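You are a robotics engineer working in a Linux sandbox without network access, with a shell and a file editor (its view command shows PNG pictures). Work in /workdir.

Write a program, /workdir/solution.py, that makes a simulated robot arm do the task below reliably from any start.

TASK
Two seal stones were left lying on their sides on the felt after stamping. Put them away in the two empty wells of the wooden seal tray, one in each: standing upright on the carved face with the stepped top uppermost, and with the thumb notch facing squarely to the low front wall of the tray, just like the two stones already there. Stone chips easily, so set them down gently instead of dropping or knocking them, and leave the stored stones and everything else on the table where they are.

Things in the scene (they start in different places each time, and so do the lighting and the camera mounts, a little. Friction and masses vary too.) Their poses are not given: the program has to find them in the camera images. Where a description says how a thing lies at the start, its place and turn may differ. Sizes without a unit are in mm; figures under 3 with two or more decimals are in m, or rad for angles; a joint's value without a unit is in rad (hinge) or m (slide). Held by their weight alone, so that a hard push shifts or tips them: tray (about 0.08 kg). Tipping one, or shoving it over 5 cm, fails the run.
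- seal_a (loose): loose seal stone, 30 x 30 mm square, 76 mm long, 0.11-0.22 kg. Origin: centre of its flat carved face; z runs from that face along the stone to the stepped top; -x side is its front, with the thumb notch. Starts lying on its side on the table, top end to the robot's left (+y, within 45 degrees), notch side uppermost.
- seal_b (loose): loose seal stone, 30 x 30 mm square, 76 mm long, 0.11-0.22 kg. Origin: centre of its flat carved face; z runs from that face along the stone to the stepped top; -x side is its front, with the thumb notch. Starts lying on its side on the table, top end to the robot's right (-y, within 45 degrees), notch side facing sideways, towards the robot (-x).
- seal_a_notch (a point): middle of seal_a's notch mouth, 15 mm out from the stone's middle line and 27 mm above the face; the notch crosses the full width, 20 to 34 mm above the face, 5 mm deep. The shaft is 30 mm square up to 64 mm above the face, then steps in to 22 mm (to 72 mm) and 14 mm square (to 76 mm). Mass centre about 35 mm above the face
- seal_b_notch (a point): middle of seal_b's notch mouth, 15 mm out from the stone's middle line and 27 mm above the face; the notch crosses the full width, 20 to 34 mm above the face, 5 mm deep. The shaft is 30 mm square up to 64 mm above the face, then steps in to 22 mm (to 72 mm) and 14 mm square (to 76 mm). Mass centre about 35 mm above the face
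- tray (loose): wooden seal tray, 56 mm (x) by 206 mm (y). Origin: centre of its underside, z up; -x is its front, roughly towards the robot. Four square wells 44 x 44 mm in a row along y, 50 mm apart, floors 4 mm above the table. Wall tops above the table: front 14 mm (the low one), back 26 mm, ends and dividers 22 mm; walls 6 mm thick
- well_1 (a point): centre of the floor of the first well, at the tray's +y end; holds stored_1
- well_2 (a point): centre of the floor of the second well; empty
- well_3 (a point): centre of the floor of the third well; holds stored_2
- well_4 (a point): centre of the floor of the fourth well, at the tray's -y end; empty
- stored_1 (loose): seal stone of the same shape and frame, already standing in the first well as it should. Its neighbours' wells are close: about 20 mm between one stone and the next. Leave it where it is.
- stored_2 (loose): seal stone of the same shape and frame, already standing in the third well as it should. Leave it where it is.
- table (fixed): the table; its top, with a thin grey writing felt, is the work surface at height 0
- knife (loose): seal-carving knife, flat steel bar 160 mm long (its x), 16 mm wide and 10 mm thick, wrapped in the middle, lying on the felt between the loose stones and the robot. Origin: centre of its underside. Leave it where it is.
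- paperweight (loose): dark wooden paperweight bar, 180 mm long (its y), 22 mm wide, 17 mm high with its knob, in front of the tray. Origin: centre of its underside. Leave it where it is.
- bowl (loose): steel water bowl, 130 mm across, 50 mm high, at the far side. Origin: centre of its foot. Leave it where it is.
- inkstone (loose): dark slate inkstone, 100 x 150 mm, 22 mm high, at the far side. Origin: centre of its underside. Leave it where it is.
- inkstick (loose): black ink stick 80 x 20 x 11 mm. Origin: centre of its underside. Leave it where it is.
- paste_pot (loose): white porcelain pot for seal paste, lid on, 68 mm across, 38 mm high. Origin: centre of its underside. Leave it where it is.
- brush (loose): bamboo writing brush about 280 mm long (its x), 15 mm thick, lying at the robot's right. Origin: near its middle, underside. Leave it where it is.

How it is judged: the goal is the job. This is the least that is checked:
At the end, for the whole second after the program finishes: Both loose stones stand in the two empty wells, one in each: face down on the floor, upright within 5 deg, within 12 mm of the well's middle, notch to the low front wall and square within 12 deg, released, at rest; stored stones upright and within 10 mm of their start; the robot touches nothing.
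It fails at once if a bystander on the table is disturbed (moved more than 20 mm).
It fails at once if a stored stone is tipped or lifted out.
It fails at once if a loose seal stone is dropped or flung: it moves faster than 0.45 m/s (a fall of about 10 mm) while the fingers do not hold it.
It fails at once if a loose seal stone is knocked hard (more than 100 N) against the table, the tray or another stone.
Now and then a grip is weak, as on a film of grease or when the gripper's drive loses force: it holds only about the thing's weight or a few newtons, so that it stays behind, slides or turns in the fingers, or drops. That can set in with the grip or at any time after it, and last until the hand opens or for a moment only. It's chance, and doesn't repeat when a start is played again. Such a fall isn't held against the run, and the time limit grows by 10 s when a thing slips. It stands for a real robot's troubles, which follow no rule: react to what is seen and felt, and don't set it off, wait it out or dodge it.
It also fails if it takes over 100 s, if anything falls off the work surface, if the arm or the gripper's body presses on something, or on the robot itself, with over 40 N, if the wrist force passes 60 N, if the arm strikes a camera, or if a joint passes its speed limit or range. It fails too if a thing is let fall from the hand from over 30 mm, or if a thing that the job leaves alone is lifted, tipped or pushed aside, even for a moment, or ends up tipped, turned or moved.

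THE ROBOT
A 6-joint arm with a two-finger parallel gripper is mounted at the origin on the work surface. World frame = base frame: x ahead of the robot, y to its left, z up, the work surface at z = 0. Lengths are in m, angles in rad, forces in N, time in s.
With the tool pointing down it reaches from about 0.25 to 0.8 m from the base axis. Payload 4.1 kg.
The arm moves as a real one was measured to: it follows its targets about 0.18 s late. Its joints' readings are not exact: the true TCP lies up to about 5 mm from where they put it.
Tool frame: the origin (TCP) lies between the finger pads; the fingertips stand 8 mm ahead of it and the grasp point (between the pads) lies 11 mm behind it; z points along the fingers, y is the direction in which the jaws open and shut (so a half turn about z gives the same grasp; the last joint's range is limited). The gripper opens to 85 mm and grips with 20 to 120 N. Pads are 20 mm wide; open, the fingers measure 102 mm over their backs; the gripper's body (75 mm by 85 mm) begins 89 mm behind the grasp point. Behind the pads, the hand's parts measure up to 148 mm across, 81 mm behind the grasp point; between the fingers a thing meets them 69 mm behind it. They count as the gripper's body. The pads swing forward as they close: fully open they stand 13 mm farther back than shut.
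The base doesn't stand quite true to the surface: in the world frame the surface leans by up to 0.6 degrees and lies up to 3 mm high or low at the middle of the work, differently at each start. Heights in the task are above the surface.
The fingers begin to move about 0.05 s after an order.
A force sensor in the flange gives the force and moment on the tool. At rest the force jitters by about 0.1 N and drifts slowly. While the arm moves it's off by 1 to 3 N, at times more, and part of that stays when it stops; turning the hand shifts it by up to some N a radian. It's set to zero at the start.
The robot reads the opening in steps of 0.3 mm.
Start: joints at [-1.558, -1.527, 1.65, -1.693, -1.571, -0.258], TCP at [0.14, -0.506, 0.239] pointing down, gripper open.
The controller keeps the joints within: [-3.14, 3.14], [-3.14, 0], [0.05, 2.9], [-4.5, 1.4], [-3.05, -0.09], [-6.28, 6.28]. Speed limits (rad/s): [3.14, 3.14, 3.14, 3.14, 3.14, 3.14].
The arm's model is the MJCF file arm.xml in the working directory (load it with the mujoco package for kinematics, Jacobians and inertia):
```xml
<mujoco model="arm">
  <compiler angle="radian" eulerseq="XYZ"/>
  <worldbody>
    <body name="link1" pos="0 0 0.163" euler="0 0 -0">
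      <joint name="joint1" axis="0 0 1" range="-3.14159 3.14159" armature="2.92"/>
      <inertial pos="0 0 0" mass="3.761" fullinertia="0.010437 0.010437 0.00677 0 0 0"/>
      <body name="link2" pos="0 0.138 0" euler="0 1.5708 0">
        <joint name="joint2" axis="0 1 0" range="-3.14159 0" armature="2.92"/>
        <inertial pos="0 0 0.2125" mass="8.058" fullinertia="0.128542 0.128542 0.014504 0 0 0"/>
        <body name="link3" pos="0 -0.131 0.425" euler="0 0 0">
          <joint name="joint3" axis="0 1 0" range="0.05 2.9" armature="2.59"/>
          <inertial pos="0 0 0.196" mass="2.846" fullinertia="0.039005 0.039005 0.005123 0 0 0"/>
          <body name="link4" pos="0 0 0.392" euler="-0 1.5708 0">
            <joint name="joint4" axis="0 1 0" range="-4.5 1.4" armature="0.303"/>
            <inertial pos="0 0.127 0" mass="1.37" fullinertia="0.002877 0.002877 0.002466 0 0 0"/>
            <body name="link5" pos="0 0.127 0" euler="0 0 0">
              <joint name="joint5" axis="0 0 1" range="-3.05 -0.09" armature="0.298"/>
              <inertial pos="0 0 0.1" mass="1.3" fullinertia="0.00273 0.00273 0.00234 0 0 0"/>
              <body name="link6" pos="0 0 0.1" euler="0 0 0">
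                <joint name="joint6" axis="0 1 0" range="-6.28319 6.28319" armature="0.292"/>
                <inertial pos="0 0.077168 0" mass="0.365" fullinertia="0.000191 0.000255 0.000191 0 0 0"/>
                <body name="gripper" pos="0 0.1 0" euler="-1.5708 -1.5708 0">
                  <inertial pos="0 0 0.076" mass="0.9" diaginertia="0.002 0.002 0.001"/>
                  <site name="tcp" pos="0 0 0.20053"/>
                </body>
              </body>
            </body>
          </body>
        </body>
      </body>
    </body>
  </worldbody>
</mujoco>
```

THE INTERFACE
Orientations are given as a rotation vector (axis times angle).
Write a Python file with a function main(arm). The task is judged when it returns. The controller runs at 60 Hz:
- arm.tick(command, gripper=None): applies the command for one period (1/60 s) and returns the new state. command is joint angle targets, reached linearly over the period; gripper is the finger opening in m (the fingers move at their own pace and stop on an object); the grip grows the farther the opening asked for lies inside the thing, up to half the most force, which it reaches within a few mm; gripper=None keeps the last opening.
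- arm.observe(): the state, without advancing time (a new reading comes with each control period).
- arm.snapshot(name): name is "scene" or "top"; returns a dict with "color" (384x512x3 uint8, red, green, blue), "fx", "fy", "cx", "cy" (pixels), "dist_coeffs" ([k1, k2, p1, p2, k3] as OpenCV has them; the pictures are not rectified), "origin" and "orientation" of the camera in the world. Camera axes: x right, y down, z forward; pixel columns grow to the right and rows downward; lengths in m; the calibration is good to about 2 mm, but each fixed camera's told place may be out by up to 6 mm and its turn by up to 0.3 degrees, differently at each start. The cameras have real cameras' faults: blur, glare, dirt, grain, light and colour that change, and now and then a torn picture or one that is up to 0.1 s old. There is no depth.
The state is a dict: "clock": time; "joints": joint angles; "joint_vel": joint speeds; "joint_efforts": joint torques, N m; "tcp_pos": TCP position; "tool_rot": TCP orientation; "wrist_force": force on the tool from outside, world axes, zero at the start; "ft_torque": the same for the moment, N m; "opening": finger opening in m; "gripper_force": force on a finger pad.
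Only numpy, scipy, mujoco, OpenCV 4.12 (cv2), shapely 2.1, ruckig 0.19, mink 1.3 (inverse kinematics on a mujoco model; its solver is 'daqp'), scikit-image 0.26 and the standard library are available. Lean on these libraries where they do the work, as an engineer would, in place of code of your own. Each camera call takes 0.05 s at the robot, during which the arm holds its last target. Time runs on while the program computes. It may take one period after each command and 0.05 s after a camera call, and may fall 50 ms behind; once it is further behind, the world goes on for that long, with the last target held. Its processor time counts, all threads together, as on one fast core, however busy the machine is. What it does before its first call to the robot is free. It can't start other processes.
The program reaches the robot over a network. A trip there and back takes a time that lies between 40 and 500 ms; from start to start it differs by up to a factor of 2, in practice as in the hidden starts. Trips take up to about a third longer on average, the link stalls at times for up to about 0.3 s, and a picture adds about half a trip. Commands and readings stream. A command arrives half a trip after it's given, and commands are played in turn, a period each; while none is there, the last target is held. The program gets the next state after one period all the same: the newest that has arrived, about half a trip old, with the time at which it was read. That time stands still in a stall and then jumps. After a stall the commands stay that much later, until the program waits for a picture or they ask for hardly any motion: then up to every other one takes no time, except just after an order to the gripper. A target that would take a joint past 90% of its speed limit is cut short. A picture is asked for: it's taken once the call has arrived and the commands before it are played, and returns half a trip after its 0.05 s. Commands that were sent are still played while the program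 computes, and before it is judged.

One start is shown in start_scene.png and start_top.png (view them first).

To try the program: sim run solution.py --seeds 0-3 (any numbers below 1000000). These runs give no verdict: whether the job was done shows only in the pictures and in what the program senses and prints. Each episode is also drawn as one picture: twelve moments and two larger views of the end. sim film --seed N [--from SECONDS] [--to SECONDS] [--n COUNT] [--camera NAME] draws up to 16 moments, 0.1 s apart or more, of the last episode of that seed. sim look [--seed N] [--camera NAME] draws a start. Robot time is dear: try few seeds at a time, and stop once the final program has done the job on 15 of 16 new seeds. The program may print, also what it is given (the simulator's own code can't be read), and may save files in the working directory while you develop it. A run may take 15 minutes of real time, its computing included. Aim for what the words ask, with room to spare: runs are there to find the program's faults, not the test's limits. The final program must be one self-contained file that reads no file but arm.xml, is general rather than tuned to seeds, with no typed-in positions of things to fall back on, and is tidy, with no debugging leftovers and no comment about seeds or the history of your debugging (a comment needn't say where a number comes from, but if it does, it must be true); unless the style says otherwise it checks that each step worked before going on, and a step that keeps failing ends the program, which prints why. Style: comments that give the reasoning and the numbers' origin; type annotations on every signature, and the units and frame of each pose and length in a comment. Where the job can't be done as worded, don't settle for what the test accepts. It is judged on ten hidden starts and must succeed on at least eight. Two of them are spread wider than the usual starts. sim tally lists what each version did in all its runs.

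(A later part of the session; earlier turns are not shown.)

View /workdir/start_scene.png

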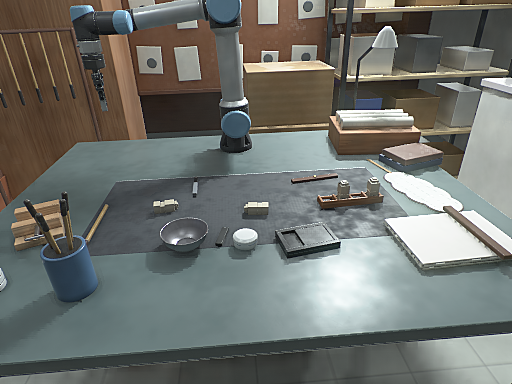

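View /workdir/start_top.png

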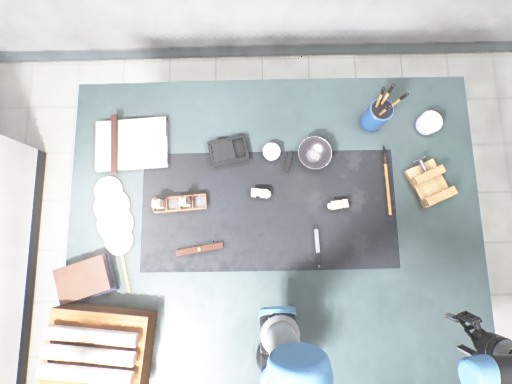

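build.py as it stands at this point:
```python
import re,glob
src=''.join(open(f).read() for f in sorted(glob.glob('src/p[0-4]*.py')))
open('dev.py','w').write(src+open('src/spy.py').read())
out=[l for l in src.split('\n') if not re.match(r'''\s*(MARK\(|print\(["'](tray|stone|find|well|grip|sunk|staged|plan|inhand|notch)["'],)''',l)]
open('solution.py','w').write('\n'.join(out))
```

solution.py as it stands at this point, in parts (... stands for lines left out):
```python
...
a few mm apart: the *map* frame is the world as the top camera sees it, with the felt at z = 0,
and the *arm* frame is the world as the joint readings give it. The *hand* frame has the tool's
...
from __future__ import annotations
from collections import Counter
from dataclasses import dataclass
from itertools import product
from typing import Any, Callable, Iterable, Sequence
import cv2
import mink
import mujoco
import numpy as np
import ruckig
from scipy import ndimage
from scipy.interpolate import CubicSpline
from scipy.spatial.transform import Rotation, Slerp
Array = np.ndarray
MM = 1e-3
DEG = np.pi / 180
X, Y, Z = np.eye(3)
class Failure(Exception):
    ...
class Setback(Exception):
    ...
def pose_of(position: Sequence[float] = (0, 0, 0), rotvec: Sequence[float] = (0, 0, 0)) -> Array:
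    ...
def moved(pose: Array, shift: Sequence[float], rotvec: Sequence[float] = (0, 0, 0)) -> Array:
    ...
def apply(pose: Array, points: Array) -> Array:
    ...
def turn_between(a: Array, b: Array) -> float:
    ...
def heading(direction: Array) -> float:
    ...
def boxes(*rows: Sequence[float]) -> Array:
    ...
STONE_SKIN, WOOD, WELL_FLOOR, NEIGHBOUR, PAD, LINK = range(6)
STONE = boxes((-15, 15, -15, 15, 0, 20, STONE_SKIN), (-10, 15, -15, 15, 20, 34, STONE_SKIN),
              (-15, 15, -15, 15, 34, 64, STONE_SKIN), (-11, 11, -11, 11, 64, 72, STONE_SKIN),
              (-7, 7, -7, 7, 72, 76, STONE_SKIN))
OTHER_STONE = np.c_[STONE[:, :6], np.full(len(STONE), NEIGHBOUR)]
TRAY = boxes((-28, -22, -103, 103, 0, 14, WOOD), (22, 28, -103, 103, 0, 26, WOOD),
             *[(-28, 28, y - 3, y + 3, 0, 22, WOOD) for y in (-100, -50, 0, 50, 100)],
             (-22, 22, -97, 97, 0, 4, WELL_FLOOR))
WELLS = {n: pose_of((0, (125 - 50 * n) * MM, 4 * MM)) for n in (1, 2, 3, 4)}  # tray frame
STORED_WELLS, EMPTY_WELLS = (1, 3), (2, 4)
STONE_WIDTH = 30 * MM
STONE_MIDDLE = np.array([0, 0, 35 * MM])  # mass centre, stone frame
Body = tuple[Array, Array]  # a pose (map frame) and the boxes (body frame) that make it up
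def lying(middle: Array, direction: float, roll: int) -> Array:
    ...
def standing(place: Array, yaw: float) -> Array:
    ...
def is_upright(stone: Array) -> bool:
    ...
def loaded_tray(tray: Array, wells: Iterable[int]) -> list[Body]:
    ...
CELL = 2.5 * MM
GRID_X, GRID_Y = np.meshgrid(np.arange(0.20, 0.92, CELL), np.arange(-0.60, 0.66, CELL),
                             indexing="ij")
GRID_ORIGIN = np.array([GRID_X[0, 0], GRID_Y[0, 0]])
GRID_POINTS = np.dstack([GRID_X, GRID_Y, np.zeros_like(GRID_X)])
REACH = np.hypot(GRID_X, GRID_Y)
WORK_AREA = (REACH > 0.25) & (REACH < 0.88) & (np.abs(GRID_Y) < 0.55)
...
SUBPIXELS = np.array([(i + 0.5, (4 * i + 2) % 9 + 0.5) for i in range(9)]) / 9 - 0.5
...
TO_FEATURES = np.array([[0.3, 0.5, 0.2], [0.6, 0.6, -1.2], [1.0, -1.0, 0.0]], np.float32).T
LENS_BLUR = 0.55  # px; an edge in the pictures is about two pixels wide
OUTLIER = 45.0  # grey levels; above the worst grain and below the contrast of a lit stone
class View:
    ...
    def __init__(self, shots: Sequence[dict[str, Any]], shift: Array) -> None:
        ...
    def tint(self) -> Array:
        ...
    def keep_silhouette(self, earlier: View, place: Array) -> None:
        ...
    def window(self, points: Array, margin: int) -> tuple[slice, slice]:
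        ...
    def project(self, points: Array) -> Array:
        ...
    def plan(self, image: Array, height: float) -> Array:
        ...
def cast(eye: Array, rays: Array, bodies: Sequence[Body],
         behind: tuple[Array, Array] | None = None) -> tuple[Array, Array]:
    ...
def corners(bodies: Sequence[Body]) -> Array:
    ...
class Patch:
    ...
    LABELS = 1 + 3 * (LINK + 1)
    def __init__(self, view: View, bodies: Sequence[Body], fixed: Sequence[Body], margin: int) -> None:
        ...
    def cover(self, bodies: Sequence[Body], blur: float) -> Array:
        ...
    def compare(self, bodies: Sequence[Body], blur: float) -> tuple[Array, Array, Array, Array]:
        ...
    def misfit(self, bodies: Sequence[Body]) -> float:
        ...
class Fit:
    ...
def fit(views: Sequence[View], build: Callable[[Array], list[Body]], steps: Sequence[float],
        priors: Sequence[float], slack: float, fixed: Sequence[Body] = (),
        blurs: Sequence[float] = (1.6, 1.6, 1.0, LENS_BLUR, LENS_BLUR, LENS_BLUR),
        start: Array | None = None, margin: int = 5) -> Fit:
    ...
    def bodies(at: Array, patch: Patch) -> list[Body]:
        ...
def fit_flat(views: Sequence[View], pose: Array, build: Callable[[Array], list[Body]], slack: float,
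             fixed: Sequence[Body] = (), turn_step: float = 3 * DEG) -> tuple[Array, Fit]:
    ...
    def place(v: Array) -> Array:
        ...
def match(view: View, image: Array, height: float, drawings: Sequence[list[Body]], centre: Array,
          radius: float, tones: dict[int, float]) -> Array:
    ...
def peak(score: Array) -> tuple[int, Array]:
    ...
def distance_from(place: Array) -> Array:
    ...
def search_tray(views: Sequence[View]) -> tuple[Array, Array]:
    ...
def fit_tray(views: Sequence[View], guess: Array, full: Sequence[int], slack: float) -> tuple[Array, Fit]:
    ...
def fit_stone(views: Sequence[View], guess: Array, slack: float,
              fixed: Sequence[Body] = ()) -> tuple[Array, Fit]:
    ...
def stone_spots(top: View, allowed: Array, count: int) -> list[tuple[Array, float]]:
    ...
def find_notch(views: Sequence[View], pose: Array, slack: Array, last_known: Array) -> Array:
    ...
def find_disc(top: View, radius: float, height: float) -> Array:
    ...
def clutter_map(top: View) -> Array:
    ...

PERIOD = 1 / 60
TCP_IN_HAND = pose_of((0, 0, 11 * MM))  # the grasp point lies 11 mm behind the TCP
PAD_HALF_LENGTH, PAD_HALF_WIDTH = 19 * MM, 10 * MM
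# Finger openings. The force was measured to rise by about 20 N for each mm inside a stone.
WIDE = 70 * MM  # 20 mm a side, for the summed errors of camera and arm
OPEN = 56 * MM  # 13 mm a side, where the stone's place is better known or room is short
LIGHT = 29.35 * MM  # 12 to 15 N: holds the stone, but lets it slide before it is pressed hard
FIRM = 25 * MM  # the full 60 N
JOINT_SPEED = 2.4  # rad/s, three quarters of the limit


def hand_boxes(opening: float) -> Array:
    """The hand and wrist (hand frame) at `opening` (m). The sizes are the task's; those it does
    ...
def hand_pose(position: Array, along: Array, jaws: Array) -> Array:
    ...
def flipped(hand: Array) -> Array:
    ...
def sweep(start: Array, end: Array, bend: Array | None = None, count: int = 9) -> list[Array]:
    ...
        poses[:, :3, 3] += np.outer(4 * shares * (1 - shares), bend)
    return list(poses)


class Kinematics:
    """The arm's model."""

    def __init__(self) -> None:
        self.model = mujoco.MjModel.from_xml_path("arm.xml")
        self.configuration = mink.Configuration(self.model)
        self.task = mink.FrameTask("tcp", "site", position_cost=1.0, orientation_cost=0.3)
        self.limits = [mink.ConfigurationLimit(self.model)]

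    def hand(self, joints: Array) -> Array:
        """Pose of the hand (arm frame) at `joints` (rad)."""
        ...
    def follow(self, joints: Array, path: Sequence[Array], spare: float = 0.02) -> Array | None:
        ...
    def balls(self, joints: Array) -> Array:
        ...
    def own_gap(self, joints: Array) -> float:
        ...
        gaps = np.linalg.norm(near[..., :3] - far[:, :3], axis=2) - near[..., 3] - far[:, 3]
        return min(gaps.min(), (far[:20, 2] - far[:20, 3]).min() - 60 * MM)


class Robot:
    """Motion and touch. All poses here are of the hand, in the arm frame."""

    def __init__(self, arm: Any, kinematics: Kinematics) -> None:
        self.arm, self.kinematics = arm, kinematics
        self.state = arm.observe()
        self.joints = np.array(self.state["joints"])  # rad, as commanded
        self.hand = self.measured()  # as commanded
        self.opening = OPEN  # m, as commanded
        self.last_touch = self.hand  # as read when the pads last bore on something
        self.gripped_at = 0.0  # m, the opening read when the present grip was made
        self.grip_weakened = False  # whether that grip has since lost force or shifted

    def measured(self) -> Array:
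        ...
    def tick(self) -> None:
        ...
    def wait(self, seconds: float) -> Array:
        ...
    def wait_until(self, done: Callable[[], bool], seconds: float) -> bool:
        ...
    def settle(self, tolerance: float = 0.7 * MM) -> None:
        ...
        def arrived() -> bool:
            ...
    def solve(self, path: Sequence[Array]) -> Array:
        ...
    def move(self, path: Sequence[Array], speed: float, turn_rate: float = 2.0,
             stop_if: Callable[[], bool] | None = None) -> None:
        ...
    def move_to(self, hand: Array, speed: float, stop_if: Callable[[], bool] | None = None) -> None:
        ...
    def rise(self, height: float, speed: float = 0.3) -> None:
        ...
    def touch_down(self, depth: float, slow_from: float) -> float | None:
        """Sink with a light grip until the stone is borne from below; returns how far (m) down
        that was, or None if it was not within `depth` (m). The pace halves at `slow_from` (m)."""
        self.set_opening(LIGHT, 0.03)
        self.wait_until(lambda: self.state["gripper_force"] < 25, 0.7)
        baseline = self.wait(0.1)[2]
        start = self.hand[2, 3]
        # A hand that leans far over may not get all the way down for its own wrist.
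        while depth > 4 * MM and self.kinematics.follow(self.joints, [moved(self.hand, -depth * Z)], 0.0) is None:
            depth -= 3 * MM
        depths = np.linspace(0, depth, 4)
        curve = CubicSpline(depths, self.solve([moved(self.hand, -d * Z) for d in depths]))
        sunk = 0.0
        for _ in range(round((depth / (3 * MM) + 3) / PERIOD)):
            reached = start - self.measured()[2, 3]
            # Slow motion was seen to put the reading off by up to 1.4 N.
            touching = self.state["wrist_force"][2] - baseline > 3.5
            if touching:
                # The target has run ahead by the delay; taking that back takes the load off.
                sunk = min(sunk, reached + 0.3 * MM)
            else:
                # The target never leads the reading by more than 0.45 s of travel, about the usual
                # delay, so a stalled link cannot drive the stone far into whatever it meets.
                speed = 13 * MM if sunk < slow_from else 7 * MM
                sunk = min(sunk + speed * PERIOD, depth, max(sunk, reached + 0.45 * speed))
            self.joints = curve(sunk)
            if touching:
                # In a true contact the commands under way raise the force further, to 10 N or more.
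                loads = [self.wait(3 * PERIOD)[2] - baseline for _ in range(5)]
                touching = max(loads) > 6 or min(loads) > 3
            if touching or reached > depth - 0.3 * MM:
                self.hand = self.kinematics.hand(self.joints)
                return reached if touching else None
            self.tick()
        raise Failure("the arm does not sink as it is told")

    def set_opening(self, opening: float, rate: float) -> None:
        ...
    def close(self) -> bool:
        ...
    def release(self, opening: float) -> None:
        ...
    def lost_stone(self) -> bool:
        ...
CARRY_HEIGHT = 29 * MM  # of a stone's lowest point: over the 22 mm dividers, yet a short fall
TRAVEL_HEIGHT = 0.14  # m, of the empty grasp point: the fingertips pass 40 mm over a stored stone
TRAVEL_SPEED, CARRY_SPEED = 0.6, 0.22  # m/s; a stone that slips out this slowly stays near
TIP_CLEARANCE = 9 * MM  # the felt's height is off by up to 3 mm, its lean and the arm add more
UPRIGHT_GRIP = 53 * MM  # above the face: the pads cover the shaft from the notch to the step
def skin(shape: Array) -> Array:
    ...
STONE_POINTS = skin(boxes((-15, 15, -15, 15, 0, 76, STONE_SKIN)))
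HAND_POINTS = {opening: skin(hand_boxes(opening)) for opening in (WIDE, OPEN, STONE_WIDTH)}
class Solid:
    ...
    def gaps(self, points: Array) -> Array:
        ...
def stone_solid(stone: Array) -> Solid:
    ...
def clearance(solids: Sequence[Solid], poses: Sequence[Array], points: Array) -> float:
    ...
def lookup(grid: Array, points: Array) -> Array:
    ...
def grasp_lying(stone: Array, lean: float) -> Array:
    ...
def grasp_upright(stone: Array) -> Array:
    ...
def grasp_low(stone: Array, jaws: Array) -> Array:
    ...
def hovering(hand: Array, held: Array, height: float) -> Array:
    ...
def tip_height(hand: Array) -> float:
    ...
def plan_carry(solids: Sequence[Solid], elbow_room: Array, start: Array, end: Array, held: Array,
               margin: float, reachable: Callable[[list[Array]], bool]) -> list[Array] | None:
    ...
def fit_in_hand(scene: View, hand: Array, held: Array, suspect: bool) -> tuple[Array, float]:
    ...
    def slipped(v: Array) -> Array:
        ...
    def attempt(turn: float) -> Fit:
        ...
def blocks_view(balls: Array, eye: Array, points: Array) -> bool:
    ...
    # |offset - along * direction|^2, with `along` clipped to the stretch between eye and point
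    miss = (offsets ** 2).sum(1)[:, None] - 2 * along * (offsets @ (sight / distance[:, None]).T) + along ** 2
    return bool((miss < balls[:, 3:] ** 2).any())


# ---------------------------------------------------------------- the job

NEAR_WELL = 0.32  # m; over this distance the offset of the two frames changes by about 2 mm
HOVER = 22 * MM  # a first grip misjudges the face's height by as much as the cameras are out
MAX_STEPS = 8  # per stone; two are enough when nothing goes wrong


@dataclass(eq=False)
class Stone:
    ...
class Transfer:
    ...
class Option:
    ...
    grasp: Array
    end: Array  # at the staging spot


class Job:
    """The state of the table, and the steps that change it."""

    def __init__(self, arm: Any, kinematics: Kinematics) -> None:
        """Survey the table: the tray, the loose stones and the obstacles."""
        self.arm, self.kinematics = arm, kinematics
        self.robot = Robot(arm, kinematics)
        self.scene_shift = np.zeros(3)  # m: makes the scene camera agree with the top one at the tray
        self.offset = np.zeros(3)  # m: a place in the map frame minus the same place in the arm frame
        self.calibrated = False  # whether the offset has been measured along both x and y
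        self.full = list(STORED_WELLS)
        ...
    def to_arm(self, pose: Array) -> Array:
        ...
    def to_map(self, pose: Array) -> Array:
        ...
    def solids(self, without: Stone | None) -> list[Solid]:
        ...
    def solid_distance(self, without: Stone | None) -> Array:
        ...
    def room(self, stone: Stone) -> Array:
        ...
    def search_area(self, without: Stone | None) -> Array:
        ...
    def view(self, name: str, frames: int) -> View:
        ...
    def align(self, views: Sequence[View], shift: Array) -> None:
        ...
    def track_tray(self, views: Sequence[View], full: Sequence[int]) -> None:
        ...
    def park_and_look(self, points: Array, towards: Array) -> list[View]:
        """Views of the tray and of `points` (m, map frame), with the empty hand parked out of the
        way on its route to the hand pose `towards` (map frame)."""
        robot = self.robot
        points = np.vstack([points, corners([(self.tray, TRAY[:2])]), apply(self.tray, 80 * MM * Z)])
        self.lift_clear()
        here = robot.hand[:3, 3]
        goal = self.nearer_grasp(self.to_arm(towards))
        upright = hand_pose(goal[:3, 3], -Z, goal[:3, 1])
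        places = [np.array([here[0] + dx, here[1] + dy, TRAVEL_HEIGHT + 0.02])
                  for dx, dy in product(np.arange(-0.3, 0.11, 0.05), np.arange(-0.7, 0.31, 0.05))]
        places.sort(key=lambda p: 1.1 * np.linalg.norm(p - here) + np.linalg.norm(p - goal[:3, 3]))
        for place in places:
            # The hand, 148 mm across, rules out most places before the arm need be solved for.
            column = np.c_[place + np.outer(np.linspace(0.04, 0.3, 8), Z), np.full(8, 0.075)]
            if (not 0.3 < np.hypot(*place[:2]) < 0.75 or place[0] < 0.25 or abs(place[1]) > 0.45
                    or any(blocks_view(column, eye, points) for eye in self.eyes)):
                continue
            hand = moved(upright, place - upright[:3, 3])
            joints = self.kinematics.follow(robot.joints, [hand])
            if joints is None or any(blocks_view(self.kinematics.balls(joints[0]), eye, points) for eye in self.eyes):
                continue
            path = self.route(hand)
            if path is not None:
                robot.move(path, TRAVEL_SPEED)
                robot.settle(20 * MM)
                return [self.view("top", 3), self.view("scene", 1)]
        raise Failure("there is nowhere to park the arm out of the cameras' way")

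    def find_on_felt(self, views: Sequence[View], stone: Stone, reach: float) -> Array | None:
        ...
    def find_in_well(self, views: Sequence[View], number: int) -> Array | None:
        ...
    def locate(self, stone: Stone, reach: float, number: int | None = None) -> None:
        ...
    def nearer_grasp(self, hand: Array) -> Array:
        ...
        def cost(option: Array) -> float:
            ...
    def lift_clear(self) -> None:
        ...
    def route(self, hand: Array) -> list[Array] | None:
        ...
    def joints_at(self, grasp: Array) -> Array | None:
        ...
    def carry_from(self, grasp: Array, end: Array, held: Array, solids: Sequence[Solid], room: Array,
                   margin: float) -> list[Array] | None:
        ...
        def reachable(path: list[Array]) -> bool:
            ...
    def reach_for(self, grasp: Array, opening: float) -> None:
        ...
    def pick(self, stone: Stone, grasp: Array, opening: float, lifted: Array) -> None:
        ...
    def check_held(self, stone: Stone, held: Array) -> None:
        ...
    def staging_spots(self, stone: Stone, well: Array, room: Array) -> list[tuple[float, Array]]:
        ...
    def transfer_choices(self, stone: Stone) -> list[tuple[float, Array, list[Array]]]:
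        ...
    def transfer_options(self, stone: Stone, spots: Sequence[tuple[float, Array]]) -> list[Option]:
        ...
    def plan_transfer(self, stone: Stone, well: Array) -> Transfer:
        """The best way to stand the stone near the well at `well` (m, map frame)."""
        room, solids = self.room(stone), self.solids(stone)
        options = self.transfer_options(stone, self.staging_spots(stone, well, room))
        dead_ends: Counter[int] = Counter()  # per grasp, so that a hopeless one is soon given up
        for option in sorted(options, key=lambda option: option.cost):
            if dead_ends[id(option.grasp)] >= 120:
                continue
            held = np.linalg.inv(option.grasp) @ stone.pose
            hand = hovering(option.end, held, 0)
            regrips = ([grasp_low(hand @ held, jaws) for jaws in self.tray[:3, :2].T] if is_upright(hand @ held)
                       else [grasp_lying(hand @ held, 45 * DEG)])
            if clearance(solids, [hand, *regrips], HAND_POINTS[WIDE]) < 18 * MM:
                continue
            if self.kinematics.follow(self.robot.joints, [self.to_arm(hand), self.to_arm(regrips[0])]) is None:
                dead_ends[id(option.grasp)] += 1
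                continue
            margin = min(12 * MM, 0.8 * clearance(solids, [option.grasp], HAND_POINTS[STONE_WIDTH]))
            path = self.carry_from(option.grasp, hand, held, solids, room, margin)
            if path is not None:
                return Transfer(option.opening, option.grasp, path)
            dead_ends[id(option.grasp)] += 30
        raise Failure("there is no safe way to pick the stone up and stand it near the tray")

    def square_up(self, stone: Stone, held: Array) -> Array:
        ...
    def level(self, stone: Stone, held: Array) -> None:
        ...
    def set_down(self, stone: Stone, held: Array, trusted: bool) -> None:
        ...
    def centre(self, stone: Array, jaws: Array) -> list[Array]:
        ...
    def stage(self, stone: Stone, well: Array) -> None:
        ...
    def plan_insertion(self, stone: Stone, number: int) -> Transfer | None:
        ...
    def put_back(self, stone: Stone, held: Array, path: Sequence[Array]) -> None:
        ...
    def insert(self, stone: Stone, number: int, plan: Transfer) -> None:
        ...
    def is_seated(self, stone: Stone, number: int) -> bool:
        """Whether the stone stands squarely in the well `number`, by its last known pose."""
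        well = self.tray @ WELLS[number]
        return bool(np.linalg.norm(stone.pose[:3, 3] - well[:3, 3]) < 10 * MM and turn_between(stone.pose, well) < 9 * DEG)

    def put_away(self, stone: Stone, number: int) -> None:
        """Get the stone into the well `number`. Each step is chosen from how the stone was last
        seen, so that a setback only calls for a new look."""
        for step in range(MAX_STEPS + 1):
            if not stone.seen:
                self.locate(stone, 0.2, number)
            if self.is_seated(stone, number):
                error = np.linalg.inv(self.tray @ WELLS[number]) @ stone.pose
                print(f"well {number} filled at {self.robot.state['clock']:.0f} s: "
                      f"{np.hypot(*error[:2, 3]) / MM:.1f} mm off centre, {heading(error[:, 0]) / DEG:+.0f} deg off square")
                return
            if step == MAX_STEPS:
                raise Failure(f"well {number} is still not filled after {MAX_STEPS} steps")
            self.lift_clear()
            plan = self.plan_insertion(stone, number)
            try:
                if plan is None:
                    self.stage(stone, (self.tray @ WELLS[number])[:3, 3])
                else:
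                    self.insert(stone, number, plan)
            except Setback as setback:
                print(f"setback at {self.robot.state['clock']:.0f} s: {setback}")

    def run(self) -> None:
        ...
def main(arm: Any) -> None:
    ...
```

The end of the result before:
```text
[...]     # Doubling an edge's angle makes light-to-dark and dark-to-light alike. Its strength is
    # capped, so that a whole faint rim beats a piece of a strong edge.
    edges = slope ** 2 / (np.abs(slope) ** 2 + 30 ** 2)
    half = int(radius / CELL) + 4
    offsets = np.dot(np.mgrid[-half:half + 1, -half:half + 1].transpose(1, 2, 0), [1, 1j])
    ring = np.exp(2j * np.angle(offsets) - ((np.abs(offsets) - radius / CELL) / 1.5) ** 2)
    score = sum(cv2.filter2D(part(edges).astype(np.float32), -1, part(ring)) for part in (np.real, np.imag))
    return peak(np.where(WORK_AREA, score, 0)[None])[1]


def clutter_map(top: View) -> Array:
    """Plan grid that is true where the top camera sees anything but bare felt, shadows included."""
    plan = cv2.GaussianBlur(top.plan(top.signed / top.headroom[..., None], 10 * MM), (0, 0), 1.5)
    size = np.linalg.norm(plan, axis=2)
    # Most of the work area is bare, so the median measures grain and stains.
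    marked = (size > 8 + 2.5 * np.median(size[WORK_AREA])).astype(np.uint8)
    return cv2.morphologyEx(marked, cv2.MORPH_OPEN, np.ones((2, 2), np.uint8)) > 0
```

```bash
cd /workdir && sed -n 274,346p src/p4_task.py; awk 'length>120{print FILENAME": "FNR}' solution.py; python -m pyflakes solution.py 2>&1 | head
```

```text
        robot.move_to(grasp, 0.2)
        robot.settle(2 * MM)

    def pick(self, stone: Stone, grasp: Array, opening: float, lifted: Array) -> None:
        """Grip the stone at `grasp` and raise the hand to `lifted` (both map frame)."""
        robot = self.robot
        stone.seen = False
        self.reach_for(self.to_arm(grasp), opening)
        if not robot.close():
            robot.release(opening)
            raise Setback("the fingers did not get a firm hold of the stone")
        print("grip", robot.state["clock"], robot.state["opening"], robot.state["gripper_force"])
        held = np.linalg.inv(grasp) @ stone.pose
        robot.move_to(self.to_arm(lifted), 0.12, lambda: robot.grip_weakened)
        robot.settle(4 * MM)
        self.check_held(stone, held)
        if robot.grip_weakened:
            # The place it came from is free, and no trip with a failing grip is shorter.
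            robot.touch_down(max(robot.hand[2, 3] - self.to_arm(grasp)[2, 3], 1 * MM), 0.1)
            robot.release(opening)
            stone.pose = grasp @ held
            raise Setback("the grip weakened as the stone was lifted")

    def check_held(self, stone: Stone, held: Array) -> None:
        """Note where the hand last had the stone (`held`, hand frame), and give up if it has gone."""
        stone.pose = self.to_map(self.robot.last_touch) @ held
        if self.robot.lost_stone():
            self.robot.release(OPEN)
            raise Setback("the stone slipped out of the fingers")

    # ---- standing a stone up

    def staging_spots(self, stone: Stone, well: Array, room: Array) -> list[tuple[float, Array]]:
        """Costs and places (m, map frame) to stand a stone for the well at `well` (m, map frame)."""
        # The black ink things can vanish against the felt; they lie by the bowl and the pot.
        far_side = min(solid.pose[0, 3] for solid in self.round_things) - 0.17
        behind_tray = (GRID_POINTS - self.tray[:3, 3]) @ self.tray[:3, 0]
        cost = (distance_from(well) + 0.4 * distance_from(stone.pose[:3, 3])
                + 4 * np.maximum(0.08 - room, 0) + 3 * np.maximum(GRID_X - far_side, 0)
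                + 0.5 * np.maximum(behind_tray, 0) + 0.8 * np.maximum(self.glare - 0.6, 0))
        # The backs of the wide-open fingers are 44 mm from the stone's middle.
        usable = ((room > 50 * MM) & WORK_AREA & (GRID_X > 0.34) & (REACH < 0.72)
                  & (distance_from(well) < NEAR_WELL - 0.02))[::8, ::8]
        costs, places = cost[::8, ::8][usable], GRID_POINTS[::8, ::8][usable]
        # It is better that the scene camera sees nothing before the stone's foot or behind its top.
        sight = (self.eyes[1] - places) / np.linalg.norm(self.eyes[1] - places, axis=1, keepdims=True)
        steps = sight[:, None] * np.linspace(0.02, 0.2, 10)[:, None]
        for probes, penalty in ((places[:, None] + steps, 0.3), (places[:, None] + 0.09 * Z - steps, 0.1)):
            costs += penalty * np.any([solid.gaps(probes).min(1) < 25 * MM for solid in self.solids(stone)], axis=0)
        return [(costs[i], places[i]) for i in np.argsort(costs)[:80]]

    def transfer_choices(self, stone: Stone) -> list[tuple[float, Array, list[Array]]]:
        """Cost and grasp (map frame) of each way to take the stone, with the attitudes (poses at
        the map frame's origin) in which it could then be set down."""
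        yaws = heading(self.tray[:, 0]) + np.arange(4) * 90 * DEG
        uprights = [standing(np.zeros(2), yaw) for yaw in yaws]
        if is_upright(stone.pose):
            sideways = stone.pose @ pose_of(rotvec=90 * DEG * Z)
            return [(0.0, grasp_upright(pose), uprights) for pose in (stone.pose, sideways)]
        # A lean of 45 degrees keeps the hand as high at the pick as after the quarter turn.
        choices = [(0.004 * abs(lean - 45), grasp_lying(stone.pose, lean * DEG), uprights)
                   for lean in (45, 38, 52, 30, 60)]
        # Where none of those fits, the stone is first moved into the open as it lies.
        laid = [moved(stone.pose, -stone.pose[:3, 3], (yaw - heading(stone.pose[:, 2])) * Z) for yaw in yaws[1::2]]
        return choices + [(0.8, grasp_lying(stone.pose, lean * DEG), laid) for lean in (0, 20, -20)]

    def transfer_options(self, stone: Stone, spots: Sequence[tuple[float, Array]]) -> list[Option]:
        """Every reachable grasp with room for the fingers, paired with every staging spot."""
        options, solids = [], self.solids(stone)
        for cost, grasp, attitudes in self.transfer_choices(stone):
            grasp = self.nearer_grasp(grasp)
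            gaps = {opening: clearance(solids, [grasp], HAND_POINTS[opening]) for opening in (WIDE, OPEN)}
            opening = WIDE if gaps[WIDE] > min(15 * MM, gaps[OPEN] - 2 * MM) else OPEN
solution.py: 1444
solution.py: 1455
```

```bash
cd /workdir && cat > e_tidy.py <<'EOF'
exec(open('ed.py').read())
load('src/p2_robot.py')
rep("# 12 to 15 N: holds","# 10 to 15 N: holds")
rep('''    def __init__(self) -> None:
        self.model''','''    def __init__(self) -> None:
        """Load the model. The weights make 1 rad of turn count like 0.3 m of way."""
        self.model''')
rep('''    def __init__(self, arm: Any, kinematics: Kinematics) -> None:
        self.arm''','''    def __init__(self, arm: Any, kinematics: Kinematics) -> None:
        """Take over the arm where it stands."""
        self.arm''')
rep("# Slow motion was seen to put the reading off by up to 1.4 N.","# Slow motion was seen to put the reading off by up to 1.4 N; 3.5 N is well clear of that.")
save()
load('src/p4_task.py')
rep("NEAR_WELL = 0.32  # m; over this distance the offset of the two frames changes by about 2 mm",
    "NEAR_WELL = 0.32  # m; over this distance a camera turned by 0.3 degrees adds under 2 mm of error")
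rep('''            # The hand, 148 mm across, rules out most places before the arm need be solved for.
''','''            # Parking is kept well inside the reach and ahead of the base. The hand, 148 mm across,
            # rules out most of those places before the arm need be solved for.
''')
rep('''        # The backs of the wide-open fingers are 44 mm from the stone's middle.
''','''        # The backs of the wide-open fingers are 44 mm from the stone's middle, and a leaning hand
        # needs some 90 mm of the reach at either end.
''')
rep('''        cost = (distance_from(well) + 0.4''','''        # Costs are in m of way: to the well and from the stone, plus penalties for cramped room,
        # the far side, the tray's high back wall and glare.
        cost = (distance_from(well) + 0.4''')
rep('''        dead_ends: Counter[int] = Counter()  # per grasp, so that a hopeless one is soon given up
''','''        # Dead ends are scored per grasp by the computing they waste, so that a hopeless grasp is
        # given up after 120 spots out of reach, or four for which no way is found.
        dead_ends: Counter[int] = Counter()
''')
rep('''        """Whether the stone stands squarely in the well `number`, by its last known pose."""
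        well = self.tray @ WELLS[number]
        return bool(np.linalg.norm(stone.pose[:3, 3] - well[:3, 3]) < 10 * MM and turn_between(stone.pose, well) < 9 * DEG)
''','''        """Whether the stone stands squarely in the well `number`, by its last known pose. The
        task's 12 mm and 12 degrees are reduced by the error of the fit."""
        well = self.tray @ WELLS[number]
        off_centre = np.linalg.norm(stone.pose[:3, 3] - well[:3, 3])
        return bool(off_centre < 10 * MM and turn_between(stone.pose, well) < 9 * DEG)
''')
rep('''                      f"{np.hypot(*error[:2, 3]) / MM:.1f} mm off centre, {heading(error[:, 0]) / DEG:+.0f} deg off square")''',
'''                      f"{np.hypot(*error[:2, 3]) / MM:.1f} mm off centre, "
                      f"{heading(error[:, 0]) / DEG:+.0f} deg off square")''')
rep('''    try:
        Job(arm''','''    cv2.setNumThreads(1)  # all threads' time is counted, so more of them only add overhead
    try:
        Job(arm''')
save()
EOF
python e_tidy.py && python build.py && awk 'length>120{print FILENAME": "FNR}' solution.py; grep -n "MARK\|print(" solution.py; for n in Counter product Iterable ndimage Slerp Callable; do echo $n $(grep -c $n solution.py); done; sim run solution.py --seeds 100-103
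```

```text
1301:                print(f"the stone has turned {turn / DEG:.0f} degrees in the fingers")
1464:                print(f"well {number} filled at {self.robot.state['clock']:.0f} s: "
1478:                print(f"setback at {self.robot.state['clock']:.0f} s: {setback}")
1496:        print("both stones stand in their wells")
1498:        print(f"stopped: {failure}")
Counter 2
product 6
Iterable 2
ndimage 2
Slerp 2
Callable 7
seed 100: ran (69.66 s, 5.61 s of it while the program computed)
  peaks (forces smoothed over 0.04 s; joint_speed as a share of its limit): {'wrist_N': 20.11, 'joint_speed': 0.75}
  printed:
    well 2 filled at 32 s: 1.6 mm off centre, +3 deg off square
    setback at 38 s: the grip weakened as the stone was lifted
    well 4 filled at 67 s: 0.8 mm off centre, -1 deg off square
    both stones stand in their wells
seed 101: ran (60.11 s, 4.91 s of it while the program computed)
  peaks (forces smoothed over 0.04 s; joint_speed as a share of its limit): {'wrist_N': 13.42, 'joint_speed': 0.76}
  printed:
    well 2 filled at 33 s: 1.7 mm off centre, +0 deg off square
    well 4 filled at 58 s: 2.3 mm off centre, +1 deg off square
    both stones stand in their wells
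seed 102: ran (61.33 s, 3.77 s of it while the program computed)
  peaks (forces smoothed over 0.04 s; joint_speed as a share of its limit): {'wrist_N': 22.58, 'joint_speed': 0.75}
  printed:
    well 2 filled at 33 s: 0.4 mm off centre, +3 deg off square
    well 4 filled at 59 s: 1.4 mm off centre, -3 deg off square
    both stones stand in their wells
seed 103: ran (86.65 s, 6.77 s of it while the program computed)
  peaks (forces smoothed over 0.04 s; joint_speed as a share of its limit): {'wrist_N': 24.03, 'joint_speed': 0.72}
  printed:
    setback at 40 s: the grip weakened as the stone was lifted
    well 2 filled at 54 s: 2.3 mm off centre, +1 deg off square
    well 4 filled at 84 s: 2.0 mm off centre, +0 deg off square
    both stones stand in their wells
seed 100 drawn, picture: /workdir/pics/film_26_100.png
seed 101 drawn, picture: /workdir/pics/film_26_101.png
seed 102 drawn, picture: /workdir/pics/film_26_102.png
seed 103 drawn, picture: /workdir/pics/film_26_103.png
4 run
```

View /workdir/pics/film_26_103.png

View /workdir/pics/film_26_100.png

```bash
cd /workdir && sim tally | tail -20
```

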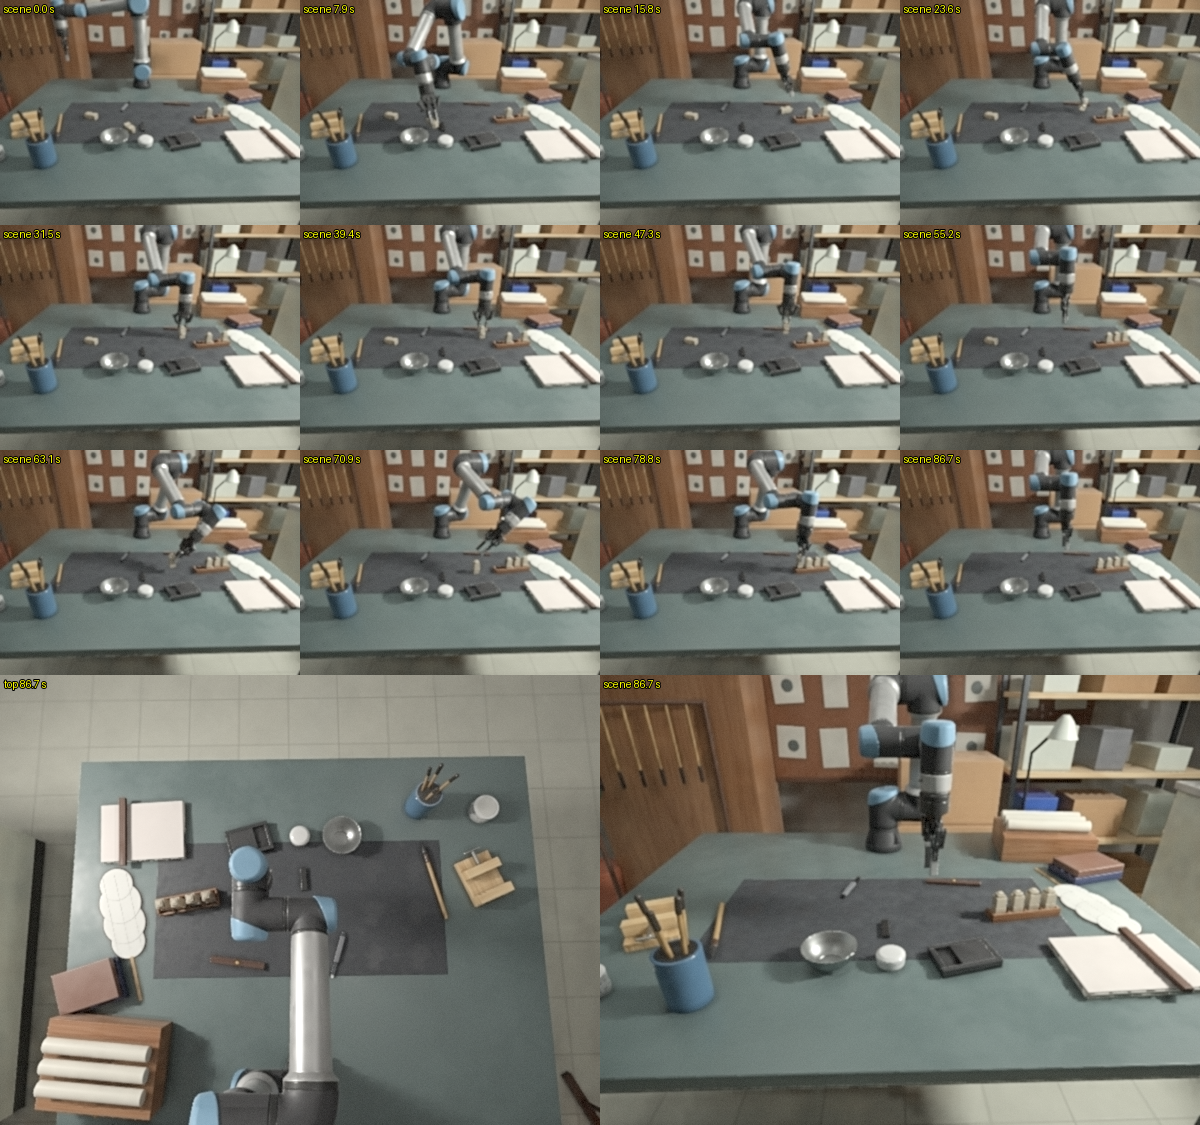

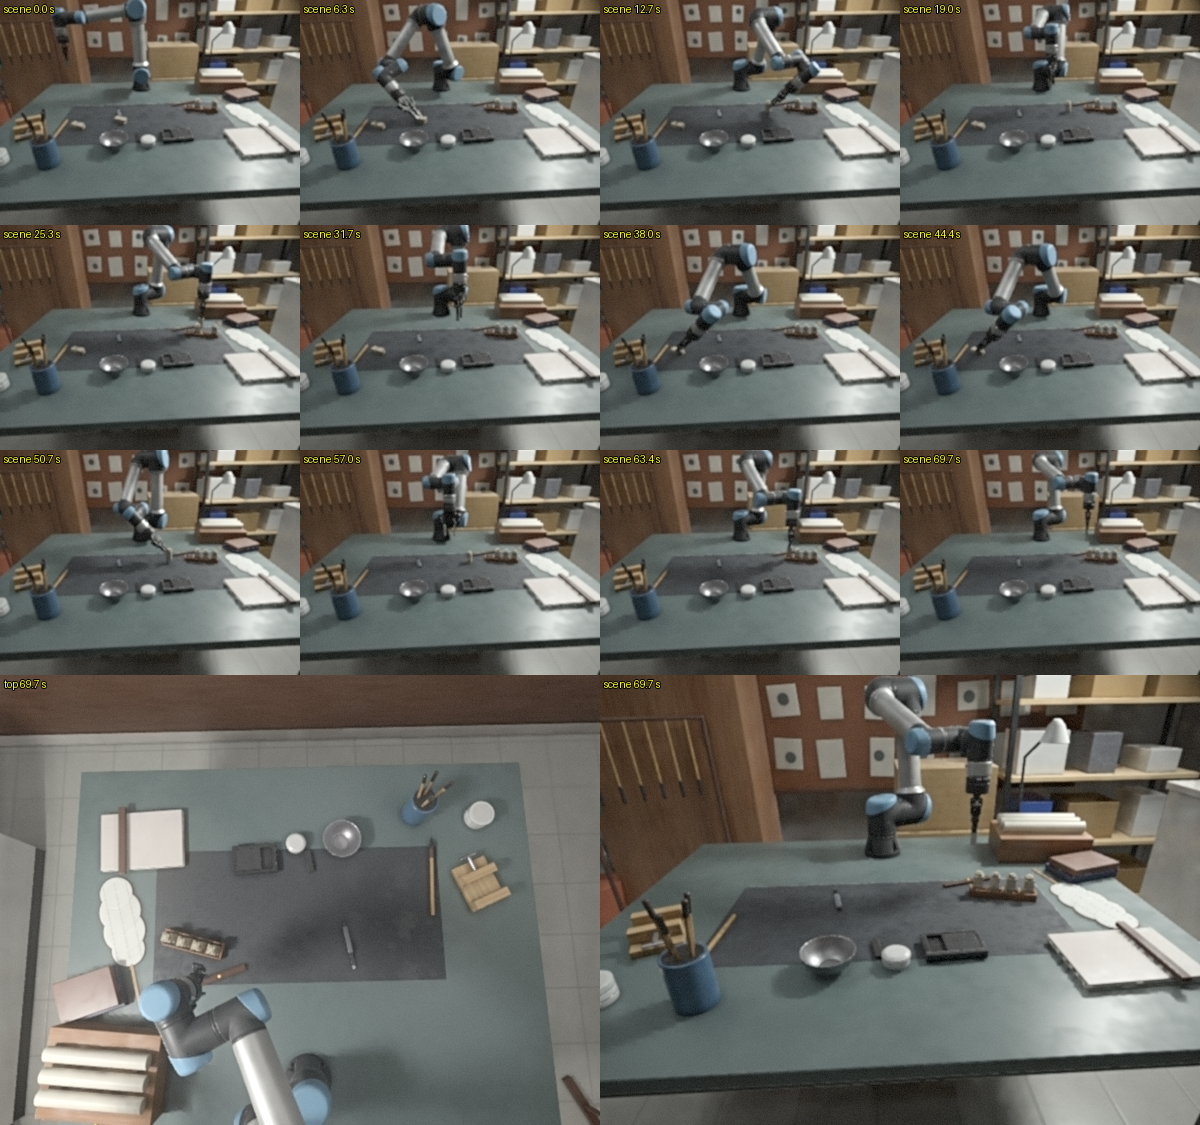

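```text
versions 1-3: 6 runs
version 4, dev.py: 3 runs, on seeds 0-2; peak wrist force 24 N, highest fall 0 mm, largest shift of a thing to be left alone 0 mm
version 5, dev.py: 4 runs, on seeds 9,11,13-14; peak wrist force 21 N, highest fall 0 mm, largest shift of a thing to be left alone 0 mm
version 6, inj.py: 1 runs, on seeds 3; peak wrist force 13 N, highest fall 16 mm, largest shift of a thing to be left alone 0 mm
version 7, inj.py: 1 runs, on seeds 5; peak wrist force 17 N, highest fall 12 mm, largest shift of a thing to be left alone 0 mm
version 8, inj.py: 1 runs, on seeds 7; peak wrist force 23 N, highest fall 0 mm, largest shift of a thing to be left alone 0 mm
version 9, inj.py: 1 runs, on seeds 8; peak wrist force 65 N, highest fall 13 mm, largest shift of a thing to be left alone 0 mm
version 10, inj.py: 1 runs, on seeds 10; peak wrist force 25 N, highest fall 0 mm, largest shift of a thing to be left alone 0 mm
version 11, inj.py: 1 runs, on seeds 8; peak wrist force 7 N, highest fall 24 mm, largest shift of a thing to be left alone 0 mm
version 12, inj.py: 1 runs, on seeds 12; peak wrist force 16 N, highest fall 0 mm, largest shift of a thing to be left alone 0 mm
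version 13, inj.py: 1 runs, on seeds 15; peak wrist force 21 N, highest fall 0 mm, largest shift of a thing to be left alone 0 mm
version 14, inj.py: 1 runs, on seeds 6; peak wrist force 12 N, highest fall 0 mm, largest shift of a thing to be left alone 0 mm
version 15, solution.py as it stands: 4 runs, on seeds 100-103; peak wrist force 24 N, highest fall 0 mm, largest shift of a thing to be left alone 0 mm
```

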